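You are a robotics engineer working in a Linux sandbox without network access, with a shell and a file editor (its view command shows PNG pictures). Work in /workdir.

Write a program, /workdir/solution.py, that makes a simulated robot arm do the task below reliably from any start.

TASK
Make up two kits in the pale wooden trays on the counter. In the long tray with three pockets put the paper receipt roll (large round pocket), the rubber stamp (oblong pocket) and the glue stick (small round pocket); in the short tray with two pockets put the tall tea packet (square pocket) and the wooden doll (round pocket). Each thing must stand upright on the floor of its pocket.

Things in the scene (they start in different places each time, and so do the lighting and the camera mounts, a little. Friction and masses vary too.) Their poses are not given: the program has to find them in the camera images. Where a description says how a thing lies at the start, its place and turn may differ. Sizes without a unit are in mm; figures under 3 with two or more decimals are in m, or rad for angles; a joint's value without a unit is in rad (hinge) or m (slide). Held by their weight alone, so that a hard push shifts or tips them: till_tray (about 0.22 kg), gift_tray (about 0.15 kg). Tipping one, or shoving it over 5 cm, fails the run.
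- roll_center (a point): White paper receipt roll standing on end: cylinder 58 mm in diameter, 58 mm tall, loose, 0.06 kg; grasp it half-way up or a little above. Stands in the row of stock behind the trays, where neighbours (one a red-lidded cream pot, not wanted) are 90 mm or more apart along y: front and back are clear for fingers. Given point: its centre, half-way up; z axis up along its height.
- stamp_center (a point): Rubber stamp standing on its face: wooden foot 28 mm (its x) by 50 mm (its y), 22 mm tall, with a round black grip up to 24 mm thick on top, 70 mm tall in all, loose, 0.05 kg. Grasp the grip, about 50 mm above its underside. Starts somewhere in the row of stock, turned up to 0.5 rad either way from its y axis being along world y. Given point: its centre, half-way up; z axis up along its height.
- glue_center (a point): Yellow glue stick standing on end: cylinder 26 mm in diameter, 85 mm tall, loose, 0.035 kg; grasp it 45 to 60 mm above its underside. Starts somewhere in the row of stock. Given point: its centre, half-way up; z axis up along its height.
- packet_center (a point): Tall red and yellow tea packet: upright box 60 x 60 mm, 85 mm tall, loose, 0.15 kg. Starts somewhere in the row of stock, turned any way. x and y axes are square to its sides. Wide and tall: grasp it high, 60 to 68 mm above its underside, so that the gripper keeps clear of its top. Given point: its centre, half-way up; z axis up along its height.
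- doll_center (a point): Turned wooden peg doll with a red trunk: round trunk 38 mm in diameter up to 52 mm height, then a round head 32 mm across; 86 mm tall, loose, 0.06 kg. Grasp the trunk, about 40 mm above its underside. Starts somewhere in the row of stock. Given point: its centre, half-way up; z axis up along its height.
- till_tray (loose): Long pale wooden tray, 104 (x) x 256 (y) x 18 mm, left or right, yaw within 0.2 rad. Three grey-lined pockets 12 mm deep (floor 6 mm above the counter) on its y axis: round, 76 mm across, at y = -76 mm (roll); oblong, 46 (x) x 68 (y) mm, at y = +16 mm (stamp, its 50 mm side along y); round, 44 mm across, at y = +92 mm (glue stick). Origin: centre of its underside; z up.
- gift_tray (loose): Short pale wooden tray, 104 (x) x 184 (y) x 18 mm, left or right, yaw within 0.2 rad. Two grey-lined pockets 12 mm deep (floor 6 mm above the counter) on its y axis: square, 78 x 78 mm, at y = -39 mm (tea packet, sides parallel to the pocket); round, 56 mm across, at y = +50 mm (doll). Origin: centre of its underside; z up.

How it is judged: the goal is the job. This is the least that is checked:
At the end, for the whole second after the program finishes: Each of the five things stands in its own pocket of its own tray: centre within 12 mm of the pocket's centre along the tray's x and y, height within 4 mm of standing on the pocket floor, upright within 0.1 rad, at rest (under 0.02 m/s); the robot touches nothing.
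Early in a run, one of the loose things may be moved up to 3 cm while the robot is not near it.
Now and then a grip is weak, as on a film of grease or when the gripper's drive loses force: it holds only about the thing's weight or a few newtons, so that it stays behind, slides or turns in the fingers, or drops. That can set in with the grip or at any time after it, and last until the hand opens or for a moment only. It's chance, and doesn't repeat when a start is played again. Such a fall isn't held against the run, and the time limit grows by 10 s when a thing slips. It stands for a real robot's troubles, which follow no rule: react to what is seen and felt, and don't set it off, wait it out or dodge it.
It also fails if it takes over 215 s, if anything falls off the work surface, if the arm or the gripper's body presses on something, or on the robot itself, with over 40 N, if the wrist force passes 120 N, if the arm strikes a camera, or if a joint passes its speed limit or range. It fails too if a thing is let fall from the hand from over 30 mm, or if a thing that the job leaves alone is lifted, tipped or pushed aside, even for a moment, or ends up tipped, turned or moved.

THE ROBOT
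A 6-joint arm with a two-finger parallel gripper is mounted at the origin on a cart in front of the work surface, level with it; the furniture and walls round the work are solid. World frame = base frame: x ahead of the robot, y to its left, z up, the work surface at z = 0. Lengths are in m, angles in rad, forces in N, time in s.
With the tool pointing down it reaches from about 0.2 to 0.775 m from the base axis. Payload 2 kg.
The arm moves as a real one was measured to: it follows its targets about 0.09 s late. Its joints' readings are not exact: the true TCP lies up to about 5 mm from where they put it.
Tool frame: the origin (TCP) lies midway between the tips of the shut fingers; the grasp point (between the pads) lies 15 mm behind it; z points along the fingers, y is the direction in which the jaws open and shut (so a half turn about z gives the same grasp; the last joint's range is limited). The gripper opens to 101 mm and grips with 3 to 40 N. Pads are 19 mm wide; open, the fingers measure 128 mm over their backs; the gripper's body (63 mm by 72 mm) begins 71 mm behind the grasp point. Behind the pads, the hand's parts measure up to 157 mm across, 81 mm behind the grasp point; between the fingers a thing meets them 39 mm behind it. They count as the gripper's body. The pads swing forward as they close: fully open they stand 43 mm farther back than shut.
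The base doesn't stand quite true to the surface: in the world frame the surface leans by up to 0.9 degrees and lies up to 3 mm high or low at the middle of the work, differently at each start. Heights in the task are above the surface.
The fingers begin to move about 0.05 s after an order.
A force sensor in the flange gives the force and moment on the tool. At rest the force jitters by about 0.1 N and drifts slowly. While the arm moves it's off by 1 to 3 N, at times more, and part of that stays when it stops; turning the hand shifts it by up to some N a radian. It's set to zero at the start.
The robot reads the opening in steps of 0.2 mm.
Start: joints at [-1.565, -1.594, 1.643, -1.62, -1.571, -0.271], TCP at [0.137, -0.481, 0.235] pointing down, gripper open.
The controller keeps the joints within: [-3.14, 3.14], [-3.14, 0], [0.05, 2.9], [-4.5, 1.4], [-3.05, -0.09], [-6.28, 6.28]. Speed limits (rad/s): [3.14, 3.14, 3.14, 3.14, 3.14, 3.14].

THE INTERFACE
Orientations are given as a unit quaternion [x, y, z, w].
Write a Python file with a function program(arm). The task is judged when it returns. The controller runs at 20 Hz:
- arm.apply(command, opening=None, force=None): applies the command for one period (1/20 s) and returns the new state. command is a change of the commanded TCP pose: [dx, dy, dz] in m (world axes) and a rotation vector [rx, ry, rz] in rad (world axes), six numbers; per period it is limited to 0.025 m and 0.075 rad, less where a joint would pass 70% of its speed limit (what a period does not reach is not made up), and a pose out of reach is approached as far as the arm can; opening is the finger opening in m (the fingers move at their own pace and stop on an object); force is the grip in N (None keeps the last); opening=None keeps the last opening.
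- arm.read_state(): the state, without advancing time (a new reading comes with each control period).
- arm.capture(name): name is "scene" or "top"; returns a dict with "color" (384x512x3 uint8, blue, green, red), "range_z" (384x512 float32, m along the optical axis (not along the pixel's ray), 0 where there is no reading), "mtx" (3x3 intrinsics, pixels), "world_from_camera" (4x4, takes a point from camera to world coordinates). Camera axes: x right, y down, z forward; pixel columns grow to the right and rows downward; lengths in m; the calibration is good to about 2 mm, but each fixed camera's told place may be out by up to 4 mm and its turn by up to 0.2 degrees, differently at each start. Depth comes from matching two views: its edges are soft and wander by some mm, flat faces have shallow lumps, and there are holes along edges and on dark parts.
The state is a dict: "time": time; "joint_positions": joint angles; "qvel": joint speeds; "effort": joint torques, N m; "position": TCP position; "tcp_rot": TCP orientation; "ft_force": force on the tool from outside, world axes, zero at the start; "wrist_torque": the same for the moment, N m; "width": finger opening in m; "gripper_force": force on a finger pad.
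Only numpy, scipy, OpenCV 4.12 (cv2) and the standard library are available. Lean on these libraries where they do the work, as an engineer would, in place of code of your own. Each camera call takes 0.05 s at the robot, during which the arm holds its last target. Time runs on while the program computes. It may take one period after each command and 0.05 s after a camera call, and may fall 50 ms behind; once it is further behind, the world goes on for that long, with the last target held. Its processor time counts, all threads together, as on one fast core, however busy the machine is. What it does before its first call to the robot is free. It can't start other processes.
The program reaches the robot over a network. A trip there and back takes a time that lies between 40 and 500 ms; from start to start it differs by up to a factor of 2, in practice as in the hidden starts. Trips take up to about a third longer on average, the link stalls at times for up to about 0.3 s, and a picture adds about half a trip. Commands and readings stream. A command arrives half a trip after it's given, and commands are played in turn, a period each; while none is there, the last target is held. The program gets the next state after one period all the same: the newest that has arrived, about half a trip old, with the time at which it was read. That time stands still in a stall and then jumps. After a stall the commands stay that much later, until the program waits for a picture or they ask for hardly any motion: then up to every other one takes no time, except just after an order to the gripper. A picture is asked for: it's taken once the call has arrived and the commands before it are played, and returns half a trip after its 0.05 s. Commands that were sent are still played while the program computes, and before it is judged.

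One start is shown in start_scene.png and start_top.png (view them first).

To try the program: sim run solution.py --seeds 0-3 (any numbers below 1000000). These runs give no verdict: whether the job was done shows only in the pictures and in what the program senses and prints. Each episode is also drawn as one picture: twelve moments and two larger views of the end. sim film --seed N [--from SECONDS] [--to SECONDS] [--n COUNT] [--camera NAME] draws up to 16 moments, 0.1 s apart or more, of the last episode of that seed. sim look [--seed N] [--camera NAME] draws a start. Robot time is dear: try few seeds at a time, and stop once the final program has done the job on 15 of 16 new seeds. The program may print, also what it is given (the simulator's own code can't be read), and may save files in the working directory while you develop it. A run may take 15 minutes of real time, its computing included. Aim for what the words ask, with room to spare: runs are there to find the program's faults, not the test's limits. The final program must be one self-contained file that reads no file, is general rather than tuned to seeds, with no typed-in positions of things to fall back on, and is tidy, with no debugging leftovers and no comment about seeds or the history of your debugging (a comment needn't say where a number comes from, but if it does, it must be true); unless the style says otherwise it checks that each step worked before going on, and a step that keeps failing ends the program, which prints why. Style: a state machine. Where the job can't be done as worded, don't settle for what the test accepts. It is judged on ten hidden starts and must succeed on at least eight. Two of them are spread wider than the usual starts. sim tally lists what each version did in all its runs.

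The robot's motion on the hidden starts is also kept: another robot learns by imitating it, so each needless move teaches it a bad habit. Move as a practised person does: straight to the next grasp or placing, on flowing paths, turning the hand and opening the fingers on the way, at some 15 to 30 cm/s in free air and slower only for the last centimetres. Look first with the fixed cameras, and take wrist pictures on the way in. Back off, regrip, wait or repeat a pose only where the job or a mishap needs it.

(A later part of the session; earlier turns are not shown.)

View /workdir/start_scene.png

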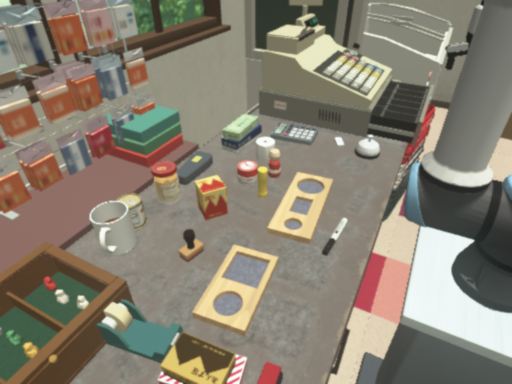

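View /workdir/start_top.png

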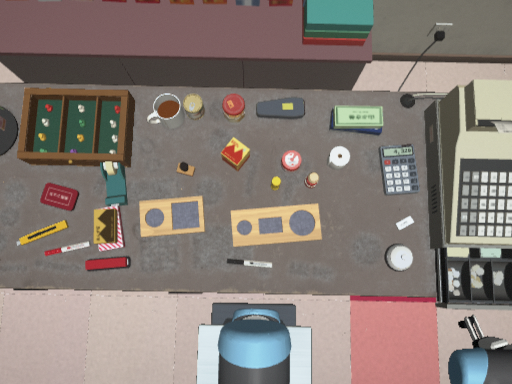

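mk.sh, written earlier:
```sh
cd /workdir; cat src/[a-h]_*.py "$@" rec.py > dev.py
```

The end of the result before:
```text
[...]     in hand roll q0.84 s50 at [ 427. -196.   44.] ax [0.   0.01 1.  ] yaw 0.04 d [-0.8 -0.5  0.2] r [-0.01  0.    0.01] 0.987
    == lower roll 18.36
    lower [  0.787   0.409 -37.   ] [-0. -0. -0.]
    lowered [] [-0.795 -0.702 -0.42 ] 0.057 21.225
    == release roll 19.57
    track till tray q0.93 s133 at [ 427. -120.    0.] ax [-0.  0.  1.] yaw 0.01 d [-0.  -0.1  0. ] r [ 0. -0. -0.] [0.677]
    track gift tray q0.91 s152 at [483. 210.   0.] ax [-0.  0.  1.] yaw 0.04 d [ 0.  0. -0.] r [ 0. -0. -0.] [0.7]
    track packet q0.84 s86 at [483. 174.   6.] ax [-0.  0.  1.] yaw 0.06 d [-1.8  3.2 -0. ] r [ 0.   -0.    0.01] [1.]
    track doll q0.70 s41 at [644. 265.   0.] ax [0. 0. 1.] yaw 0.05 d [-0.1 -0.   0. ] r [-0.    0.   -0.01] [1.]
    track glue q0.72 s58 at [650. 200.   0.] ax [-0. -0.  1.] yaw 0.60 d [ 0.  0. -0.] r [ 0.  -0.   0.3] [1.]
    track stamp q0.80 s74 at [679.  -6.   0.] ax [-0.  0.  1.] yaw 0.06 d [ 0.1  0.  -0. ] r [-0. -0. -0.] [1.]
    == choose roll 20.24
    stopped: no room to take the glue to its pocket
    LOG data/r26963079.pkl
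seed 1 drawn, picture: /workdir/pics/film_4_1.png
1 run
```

```bash
cd /workdir; cat > t3.py <<'E'
from dv import *
a=Replay('data/r26963079.pkl');robot=Robot(a);w=World(robot)
for n in THINGS:
    t=time.time();p=plan_transfer(w,n);print(n,p is not None,time.time()-t,len(grips_for(n,w.poses[n])))
    ter=w.terrain(n)
    g=grips_for(n,w.poses[n])[0];T=w.poses[n]@g
    print(T[:3,3],wrist_joints(T),ter.admits_arm(T),ter.clearance(T[None],hand_points(60),.002),AMPLE,len(hand_points(60)))
cv2.imwrite('pics/z.png',cv2.resize(cv2.applyColorMap(np.clip(w.terrain().layers[0]/.2*255,0,255).astype('uint8'),cv2.COLORMAP_TURBO)[::-1,::-1],None,fx=3,fy=3,interpolation=0))
E
python3 t3.py | tail -n +10
```

View /workdir/pics/z.png

```text
packet True 0.018337249755859375 4
[0.5537 0.0106 0.039 ] [[ 0.5537  0.0106  0.372 ]
 [ 0.6512 -0.0115  0.372 ]
 [ 0.6218 -0.1412  0.372 ]] True [0.024] 0.024 231
roll True 0.05703306198120117 24
[ 0.6157 -0.1028  0.0127] [[ 0.6157 -0.1028  0.3457]
 [ 0.7085 -0.1399  0.3457]
 [ 0.6592 -0.2634  0.3457]] True [0.024] 0.024 231
doll False 0.04894876480102539 24
[0.6437 0.2653 0.0221] None False [0.024] 0.024 231
glue False 0.033867597579956055 24
[0.6502 0.2    0.0367] None False [0.024] 0.024 231
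stamp False 0.03450322151184082 24
[ 0.6787 -0.0058  0.036 ] None False [0.024] 0.024 231
```

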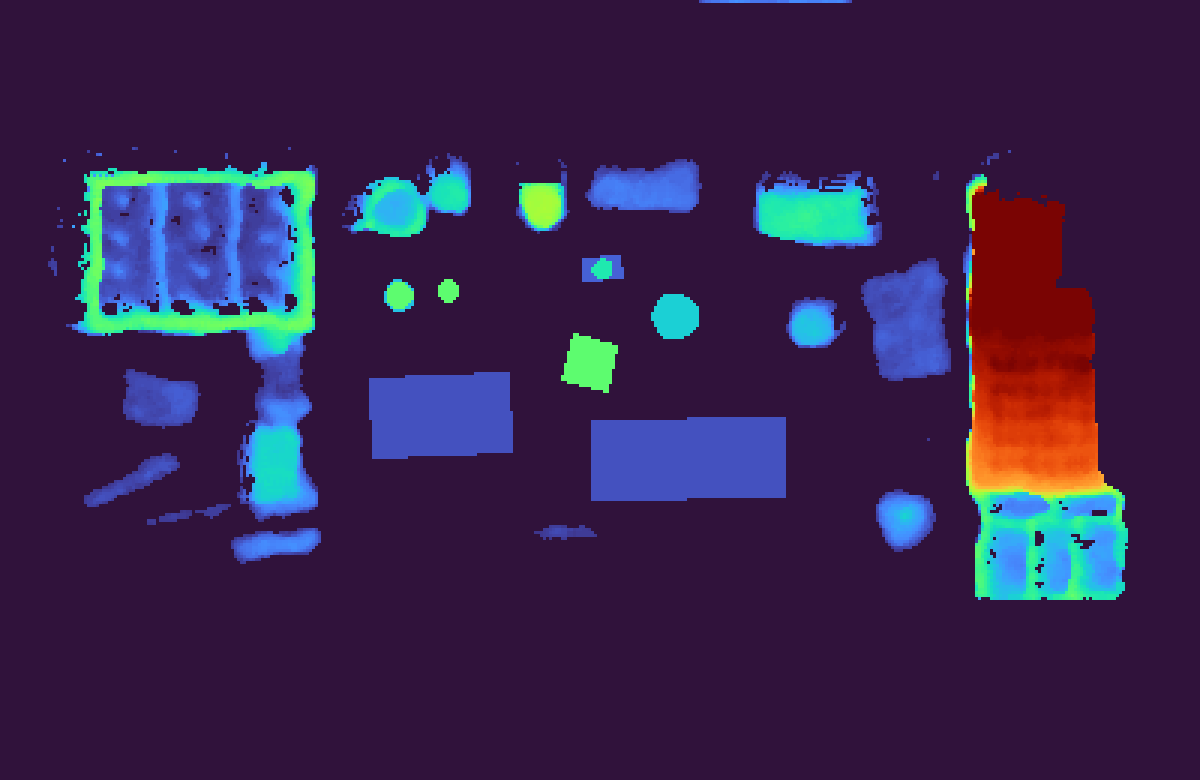

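```bash
cd /workdir; sed -i 's/middle = wrist + 0.1/middle = wrist - 0.1/' src/d_robot.py; 
python3 - <<'E'
s=open('src/h_log.py').read()
s=s.replace("    out=[];prev=None\n","    out=[];prev=None\n    if a[0]=='track' and a[2].quality>.62 and a[2].support>25 and norm((a[2].pose-a[3])[:3,3])<.0035: return\n    if a[0] in('hidden','align') or a[0]=='==' and a[1] in ('choose','carry','lower'): return\n")
open('src/h_log.py','w').write(s)
E
sh mk.sh; sim run dev.py --seeds 2-4
```

```text
seed 2: ran (40.91 s, 0.99 s of it while the program computed)
  peaks (forces smoothed over 0.04 s; joint_speed as a share of its limit): {'wrist_N': 5.33, 'joint_speed': 0.41}
  printed:
    start till tray q0.95 s191 at [424.  25.   0.] ax [-0. -0.  1.] yaw -0.12
    start gift tray q0.89 s171 at [ 414. -244.    0.] ax [-0.  0.  1.] yaw 0.06
    start packet q0.80 s89 at [ 581. -241.   -0.] ax [-0. -0.  1.] yaw -0.09
    start roll q0.82 s62 at [532. -67.   0.] ax [-0.  0.  1.] yaw -0.02
    start doll q0.75 s32 at [585. 179.   0.] ax [0. 0. 1.] yaw -0.05
    start glue q0.74 s47 at [563.  84.  -0.] ax [-0. -0.  1.] yaw -0.31
    start stamp q0.88 s64 at [ 527. -154.   -0.] ax [-0.  0.  1.] yaw -0.66
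    plan roll [-0. -0. -0.] [ 0. -0.  0.] 0.092 True
    == reach roll 0.78
    travel 0.244
    track glue q0.87 s54 at [570. 113.  -0.] ax [-0.  0.  1.] yaw -0.84 d [ 9.5 27.1 -0. ] r [-0.   -0.   -0.52] [1.]
    == grip roll 5.01
    gripped 0.057 20.436 [-0.712 -0.347  3.392]
    in grip roll q0.79 s37 at [533. -65.   0.] ax [0. 0. 1.] yaw 0.11 d [ 3.3 -0.6  0. ] r [-0.    0.    0.13]
    carry 0.052
    == aim roll 7.22
    in hand roll q0.81 s44 at [413. -49.  43.] ax [0.   0.01 1.  ] yaw 0.12 d [ 0.7  0.1 -0.3] r [-0.01  0.    0.  ] 0.962
    lower [ -0.775  -0.195 -37.   ] [-0. -0. -0.]
    lowered [] [ 0.452 -0.452 -0.471] 0.057 21.15
    == release roll 8.93
    plan stamp [-0. -0.  0.] [-0.    -0.     0.536] 0.058 True
    == reach stamp 9.53
    travel 0.085
    == grip stamp 11.06
    gripped 0.023 17.223 [-1.255 -0.876  2.625]
    in grip stamp q0.69 s63 at [ 524. -152.    0.] ax [-0.  0.  1.] yaw -0.77 d [-0.3  0.6 -0. ] r [-0.    0.   -0.12]
    carry 0.084
    == aim stamp 13.93
    in hand stamp q0.77 s60 at [425.  41.  41.] ax [-0.  0.  1.] yaw -0.01 d [ 1.8 -0.9  0.4] r [-0.   -0.    0.11] 0.95
    lower [ -1.78    1.016 -33.563] [ 0.    -0.    -0.107]
    lowered [] [-0.002  0.358 -0.285] 0.023 17.633
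    == release stamp 15.66
    plan glue [-0.    -0.    -0.524] [-0. -0. -0.] 0.06 True
    == reach glue 16.22
    travel 0.103
    == grip glue 18.18
    gripped 0.025 17.828 [-1.185 -0.833  2.397]
    in grip glue q0.82 s29 at [573. 111.  -0.] ax [-0.  0.  1.] yaw -0.50 d [ 2.4 -1.9 -0. ] r [-0.    0.    0.33]
    carry 0.063
    == aim glue 20.79
    in hand glue q0.83 s35 at [431. 117.  54.] ax [0.   0.01 1.  ] yaw 0.01 d [-0.9 -0.9 -0.5] r [-0.01  0.   -0.01] 0.925
    lower [  0.769   0.479 -48.   ] [ 0. -0.  0.]
    lowered [] [-0.176 -1.188 -0.291] 0.025 17.759
    == release glue 22.58
    plan doll [-0.     0.     0.524] [-0. -0. -0.] 0.069 True
    == reach doll 23.09
    travel 0.1
    == grip doll 24.88
    gripped 0.032 18.083 [-0.517 -0.033  2.944]
    in grip doll q0.76 s34 at [586. 178.   0.] ax [0. 0. 1.] yaw -0.05 d [ 4.1 -2.1  0. ] r [-0.  0. -0.]
    carry 0.087
    == aim doll 28.52
    in hand doll q0.79 s41 at [ 407. -193.   55.] ax [0.01 0.   1.  ] yaw -0.57 d [-3.  -0.6  0.3] r [-0.    0.01 -0.  ] 0.953
    lower [  2.76    0.672 -48.   ] [-0. -0.  0.]
    lowered [] [-0.088 -0.435 -0.425] 0.032 18.267
    == release doll 30.32
    plan packet [ 0.   -0.   -0.09] [-0.    -0.     0.059] 0.094 True
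    == reach packet 31.01
    travel 0.107
    == grip packet 32.79
    gripped 0.06 22.787 [ 0.006 -0.938  2.443]
    in grip packet q0.89 s85 at [ 578. -242.   -0.] ax [-0. -0.  1.] yaw -0.10 d [-1.8 -2.4 -0. ] r [ 0.   -0.   -0.01]
    carry 0.052
    == aim packet 35.19
    in hand packet q0.91 s67 at [ 415. -281.   43.] ax [-0.01 -0.01  1.  ] yaw 0.11 d [ 0.2  0.4 -0.7] r [ 0.01 -0.01  0.05] 0.851
    lower [  0.401  -0.075 -37.   ] [ 0.    -0.    -0.048]
    lowered [] [ 0.072 -0.535 -1.832] 0.06 22.34
    == release packet 36.88
    == finish packet 37.46
    end packet [0.083 0.361 0.   ]
    end roll [-0.053 -0.223 -0.   ]
    end doll [0.063 0.253 0.   ]
    end glue [ 0.11  -0.161 -0.   ]
    end stamp [-0.021 -0.185 -0.   ]
    both kits are made up
    LOG data/r27138414.pkl
seed 3: ran (40.58 s, 1.02 s of it while the program computed)
  peaks (forces smoothed over 0.04 s; joint_speed as a share of its limit): {'wrist_N': 5.84, 'joint_speed': 0.39}
  printed:
    start till tray q0.96 s192 at [436.  72.   0.] ax [-0.  0.  1.] yaw -0.16
    start gift tray q0.92 s170 at [ 394. -209.    0.] ax [-0.  0.  1.] yaw 0.05
    start packet q0.89 s89 at [551.  65.  -0.] ax [-0.  0.  1.] yaw 0.06
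    start roll q0.80 s62 at [ 504. -199.    0.] ax [-0.  0.  1.] yaw 0.11
    start doll q0.66 s29 at [549. -78.   0.] ax [ 0. -0.  1.] yaw -0.06
    start glue q0.81 s41 at [698. -50.  -0.] ax [-0.  0.  1.] yaw -0.36
    start stamp q0.71 s75 at [540. 248.  -0.] ax [-0. -0.  1.] yaw -0.47
    plan roll [-0. -0. -0.] [-0. -0.  0.] 0.092 True
    == reach roll 0.76
    travel 0.24
    track doll q0.70 s45 at [551. -78.   0.] ax [0. 0. 1.] yaw -0.15 d [ 0.9 -3.6 -0. ] r [-0.    0.   -0.08] [1.]
    == grip roll 4.61
    gripped 0.057 20.79 [-0.195 -0.165  2.862]
    in grip roll q0.78 s41 at [ 506. -194.    0.] ax [-0.  0.  1.] yaw 0.08 d [1.5 1.8 0. ] r [-0.   -0.   -0.02]
    carry 0.052
    == aim roll 7.08
    in hand roll q0.86 s51 at [425.  -1.  44.] ax [-0.    0.01  1.  ] yaw 0.09 d [ 1.2 -0.2 -0.1] r [-0.01 -0.    0.  ] 0.987
    lower [ -1.184  -0.005 -37.   ] [-0. -0. -0.]
    lowered [] [ 0.146 -0.129 -0.809] 0.057 21.101
    == release roll 8.75
    plan stamp [ 0.    -0.    -0.524] [-0.    -0.    -0.217] 0.058 True
    == reach stamp 9.28
    travel 0.097
    == grip stamp 11.28
    gripped 0.023 17.095 [-1.662 -0.735  3.115]
    in grip stamp q0.70 s50 at [543. 250.  -0.] ax [-0.  0.  1.] yaw -0.45 d [ 2.3 -0.6 -0. ] r [-0.    0.    0.02]
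    carry 0.048
    == aim stamp 13.68
    in hand stamp q0.68 s53 at [439.  89.  40.] ax [0. 0. 1.] yaw -0.10 d [-0.7 -1.5  0.2] r [-0.    0.    0.07] 0.819
      loose stamp q0.70 s54 at [438.  84.  40.] ax [0.03 0.12 0.99] yaw -0.13 d [-0.8 -6.5 -0.6] r [-0.12  0.03  0.03]
    the stamp has shifted in the fingers
    lower [ -0.216   2.16  -32.516] [ 0.118 -0.029 -0.03 ]
    lowered [] [ 0.548 -0.693 -0.691] 0.023 17.666
    == release stamp 15.43
    track roll q0.83 s38 at [426.  -4.   6.] ax [-0.  0.  1.] yaw -0.02 d [ 1.8 -3.2  0. ] r [ 0.   -0.   -0.11] [0.98]
    plan packet [-0.    -0.     0.065] [-0.    -0.     0.053] 0.094 True
    == reach packet 15.98
    travel 0.105
    == grip packet 17.52
    gripped 0.061 20.496 [ 0.299 -0.157  3.657]
    in grip packet q0.75 s69 at [552.  67.  -0.] ax [-0.  0.  1.] yaw 0.03 d [ 0.4 -1.1 -0. ] r [-0.   -0.   -0.03]
    track stamp q0.66 s71 at [438.  97.   6.] ax [-0.  0.  1.] yaw -0.11 d [-1.7  6.5 -0. ] r [-0.    0.    0.05] [0.976]
    carry 0.112
    == aim packet 21.05
    in hand packet q0.79 s67 at [ 396. -246.   43.] ax [-0.    0.01  1.  ] yaw 0.06 d [-0.6 -1.6 -0.6] r [-0.01 -0.    0.  ] 1.0
    lower [  0.719   1.451 -37.   ] [ 0.    -0.    -0.004]
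    lowered [] [-0.004 -0.515 -0.972] 0.061 21.87
    == release packet 22.69
    plan doll [-0.  0.  0.] [-0. -0. -0.] 0.069 True
    == reach doll 23.22
    travel 0.1
    == grip doll 25.11
    gripped 0.032 17.579 [-0.267  0.052  3.888]
    in grip doll q0.68 s28 at [553. -81.   0.] ax [0. 0. 1.] yaw -0.05 d [ 1.8 -2.9  0. ] r [0.   0.   0.09]
    track packet q0.67 s80 at [ 396. -240.    6.] ax [-0.  0.  1.] yaw 0.08 d [-1.   4.2 -0. ] r [-0.   -0.    0.03] [1.]
    carry 0.063
    == aim doll 27.48
    in hand doll q0.64 s37 at [ 392. -154.   54.] ax [0. 0. 1.] yaw -0.05 d [-0.3  0.7 -0.6] r [-0.  0.  0.] 0.944
      loose doll q0.67 s33 at [ 392. -159.   52.] ax [-0.    0.07  1.  ] yaw -0.05 d [-0.2 -3.8 -2.8] r [-0.07 -0.    0.  ]
    lower [  0.184  -0.668 -48.   ] [-0. -0. -0.]
    lowered [] [-0.172 -0.3   -0.892] 0.031 18.21
    == release doll 29.28
    plan glue [-0. -0. -0.] [-0. -0. -0.] 0.06 True
    == reach glue 29.8
    travel 0.107
    == grip glue 32.08
    gripped 0.025 17.962 [ 0.025 -0.498  1.347]
    in grip glue q0.84 s38 at [698. -47.  -0.] ax [-0.  0.  1.] yaw -0.51 d [-1.4 -0.7 -0. ] r [-0.    0.   -0.15]
    track doll q0.61 s43 at [ 391. -157.    6.] ax [-0.  0.  1.] yaw 0.14 d [-0.9 -2.4 -0. ] r [-0.   -0.    0.19] [1.]
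    carry 0.063
    == aim glue 35.09
    in hand glue q0.89 s40 at [453. 165.  54.] ax [-0.    0.01  1.  ] yaw -0.51 d [ 1.2  0.  -0.9] r [-0.01 -0.   -0.  ] 0.87
    lower [ -1.159  -0.521 -48.   ] [-0. -0. -0.]
    lowered [] [ 0.243 -0.492 -0.33 ] 0.025 17.84
    == release glue 36.82
    track roll q0.80 s18 at [428.  -3.   6.] ax [-0.  0.  1.] yaw -0.02 d [1.7 0.7 0. ] r [0. 0. 0.] [0.72]
    track doll q0.77 s19 at [ 389. -152.    6.] ax [-0.  0.  1.] yaw -0.05 d [-2.8  2.5 -0. ] r [-0. -0. -0.] [1.]
    == finish glue 37.33
    end packet [-0.613  4.872  0.   ]
    end roll [ 2.347 -2.998 -0.   ]
    end doll [0.042 0.579 0.   ]
    end glue [ 0.057 -0.073 -0.   ]
    end stamp [-2.678  6.031 -0.   ]
    both kits are made up
    LOG data/r27141555.pkl
seed 4: ran (44.33 s, 1.13 s of it while the program computed)
  peaks (forces smoothed over 0.04 s; joint_speed as a share of its limit): {'wrist_N': 6.12, 'joint_speed': 0.37}
  printed:
    start till tray q0.95 s189 at [481. 128.   0.] ax [-0. -0.  1.] yaw 0.05
    start gift tray q0.90 s169 at [ 449. -217.    0.] ax [-0.  0.  1.] yaw 0.17
    start packet q0.79 s94 at [ 629. -168.   -0.] ax [-0. -0.  1.] yaw -0.93
    start roll q0.77 s61 at [651. 215.   0.] ax [ 0. -0.  1.] yaw -0.12
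    start doll q0.74 s40 at [623. -35.   0.] ax [ 0. -0.  1.] yaw -0.07
    start glue q0.81 s47 at [666.  15.  -0.] ax [-0.  0.  1.] yaw -0.16
    start stamp q0.82 s66 at [ 583. -259.   -0.] ax [-0.  0.  1.] yaw -0.78
    plan packet [ 0.    -0.     0.639] [-0.    -0.     0.172] 0.094 True
    == reach packet 0.75
    travel 0.229
    == grip packet 5.19
    gripped 0.06 22.949 [ 1.838 -0.529  2.546]
    in grip packet q0.91 s73 at [ 627. -170.   -0.] ax [-0. -0.  1.] yaw -1.00 d [-1.5 -2.  -0. ] r [-0.    0.   -0.06]
    track till tray q0.80 s180 at [471. 142.  -0.] ax [-0. -0.  1.] yaw 0.06 d [-8.9 15.9 -0. ] r [ 0. -0. -0.] [1.]
    carry 0.1
    == aim packet 7.92
    in hand packet q0.89 s67 at [ 455. -254.   43.] ax [-0. -0.  1.] yaw -1.39 d [-0.5 -0.  -0.6] r [ 0.   -0.    0.01] 0.986
    lower [  0.481   0.29  -37.   ] [ 0.    -0.    -0.015]
    lowered [] [ 0.509 -0.016 -1.064] 0.06 22.594
    == release packet 9.58
    plan glue [-0.    -0.    -0.262] [ 0. -0. -0.] 0.06 True
    == reach glue 10.12
    travel 0.091
    == grip glue 12.39
    gripped 0.025 17.863 [-0.211  1.811  1.01 ]
    in grip glue q0.76 s33 at [667.  15.  -0.] ax [-0.  0.  1.] yaw -0.06 d [ 1.5 -0.3 -0. ] r [-0.   0.   0.1]
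    weak grip on the glue: gripping again
    == grip glue 13.81
    gripped 0.025 17.822 [0.216 1.951 2.044]
    in grip glue q0.84 s37 at [667.  14.  -0.] ax [0. 0. 1.] yaw -0.22 d [ 0.1 -0.9 -0. ] r [-0.    0.   -0.16]
    carry 0.087
    == aim glue 16.73
    in hand glue q0.82 s36 at [467. 234.  54.] ax [-0.    0.01  1.  ] yaw 0.04 d [ 1.2  0.3 -0.9] r [-0.01 -0.    0.  ] 0.81
    lower [ -1.139  -0.667 -48.   ] [-0. -0.  0.]
    lowered [] [-0.142  0.318 -0.224] 0.025 17.745
    == release glue 18.52
    plan doll [ 0.  0. -0.] [-0. -0. -0.] 0.069 True
    == reach doll 19.05
    travel 0.1
    == grip doll 21.37
    gripped 0.033 18.131 [-0.128  1.37   4.386]
    in grip doll q0.79 s33 at [623. -37.  -0.] ax [0. 0. 1.] yaw -0.06 d [ 0.2 -1.8 -0. ] r [-0.    0.    0.01]
    carry 0.063
    == aim doll 23.95
    in hand doll q0.78 s35 at [ 439. -166.   54.] ax [ 0. -0.  1.] yaw -0.06 d [-1.2  0.4 -0.5] r [ 0.  0. -0.] 0.935
    lower [  1.19   -0.322 -48.   ] [ 0.  0. -0.]
    lowered [] [-0.202  1.119 -0.47 ] 0.032 18.544
    == release doll 25.66
    track packet q0.56 s31 at [ 456. -252.    6.] ax [-0.  0.  1.] yaw -1.30 d [-0.   1.6 -0. ] r [ 0.  -0.   0.1] [0.488]
    plan stamp [-0. -0. -0.] [ 0.    -0.     0.831] 0.058 True
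    == reach stamp 26.19
    travel 0.107
    == grip stamp 28.02
    gripped 0.023 17.32 [0.563 0.412 1.826]
    in grip stamp q0.70 s65 at [ 582. -257.   -0.] ax [-0.  0.  1.] yaw -0.90 d [-1.3  2.  -0. ] r [-0.    0.   -0.13]
    track packet q0.85 s72 at [ 456. -249.    6.] ax [-0.  0.  1.] yaw -1.36 d [ 0.3  4.2 -0. ] r [ 0.   -0.    0.04] [0.662]
    carry 0.048
    == aim stamp 31.45
    in hand stamp q0.76 s52 at [474. 160.  40.] ax [-0.01 -0.    1.  ] yaw 0.17 d [3.9 2.1 0. ] r [-0.   -0.01  0.11] 0.914
    lower [ -3.971  -1.822 -33.563] [ 0.    -0.    -0.112]
    lowered [] [ 1.483 -0.712 -0.197] 0.023 17.623
    == release stamp 33.17
    track doll q0.77 s20 at [ 440. -166.    6.] ax [-0.  0.  1.] yaw -0.06 d [-0.6  0.  -0. ] r [-0.  0. -0.] [1.]
    plan roll [ 0.     0.    -0.262] [ 0. -0.  0.] 0.092 True
    == reach roll 33.67
    travel 0.091
    == grip roll 35.86
    gripped 0.057 21.542 [0.002 1.684 2.344]
    in grip roll q0.64 s22 at [652. 213.   0.] ax [ 0. -0.  1.] yaw 0.08 d [ 2.  -1.7  0. ] r [-0.  -0.   0.2]
    carry 0.076
    == aim roll 38.77
    in hand roll q0.75 s38 at [478.  67.  44.] ax [-0.  0.  1.] yaw 0.36 d [ 2.1  0.9 -0. ] r [-0.   -0.    0.02] 0.921
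    lower [ -2.014  -0.965 -37.   ] [-0. -0. -0.]
    lowered [] [-0.311  0.675 -0.309] 0.057 21.29
    == release roll 40.55
    == finish roll 41.05
    end packet [1.321 5.51  0.   ]
    end roll [ 0.036 -0.793 -0.   ]
    end doll [0.127 1.303 0.   ]
    end glue [ 0.274  2.491 -0.   ]
    end stamp [ 0.083 -0.76  -0.   ]
    both kits are made up
    LOG data/r27164850.pkl
seed 2 drawn, picture: /workdir/pics/film_7_2.png
seed 3 drawn, picture: /workdir/pics/film_7_3.png
seed 4 drawn, picture: /workdir/pics/film_7_4.png
3 run
```

View /workdir/pics/film_7_3.png

```bash
cd /workdir; cat > t4.py <<'E'
from dv import *
import sys
# replay with overlays of every in-hand / grip fit
def log(*a): pass
shots=[]
_ih=World.in_hand
def ih(self,name,view):
    r=_ih(self,name,view); pic=self.robot.arm.pics[self.robot.arm.i-1][3]
    shots.append(crop(draw(pic,view,[(SHAPES[name],r),(SHAPES[THINGS[name].tray],self.poses[THINGS[name].tray])],k=6),view,r[:3,3]+.03*UP,28,6)); return r
World.in_hand=ih
class Full(Replay):
    j=0
    def nxt(s,kind):
        while s.log[s.j][0]!=kind: s.j+=1
        s.j+=1; s.s=s.log[s.j-1][1]; return s.log[s.j-1]
    def apply(s,*a):
        if s.j<len(s.log) and s.log[s.j][0]=='state': s.j+=1
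        if s.j<len(s.log) and s.log[s.j][0]=='apply': s.nxt('apply')
        return s.s
    def capture(s,n):
        e=s.nxt('pic'); s.i+=1; assert e[2]==n; return e[3]
for f in sys.argv[1:]: program(Full(f))
while len(shots)%5: shots.append(shots[0]*0)
cv2.imwrite('pics/z.png',np.vstack([np.hstack(shots[i:i+5]) for i in range(0,len(shots),5)]))
E
python3 t4.py data/r27138414.pkl data/r27141555.pkl data/r27164850.pkl >/dev/null
```

View /workdir/pics/z.png

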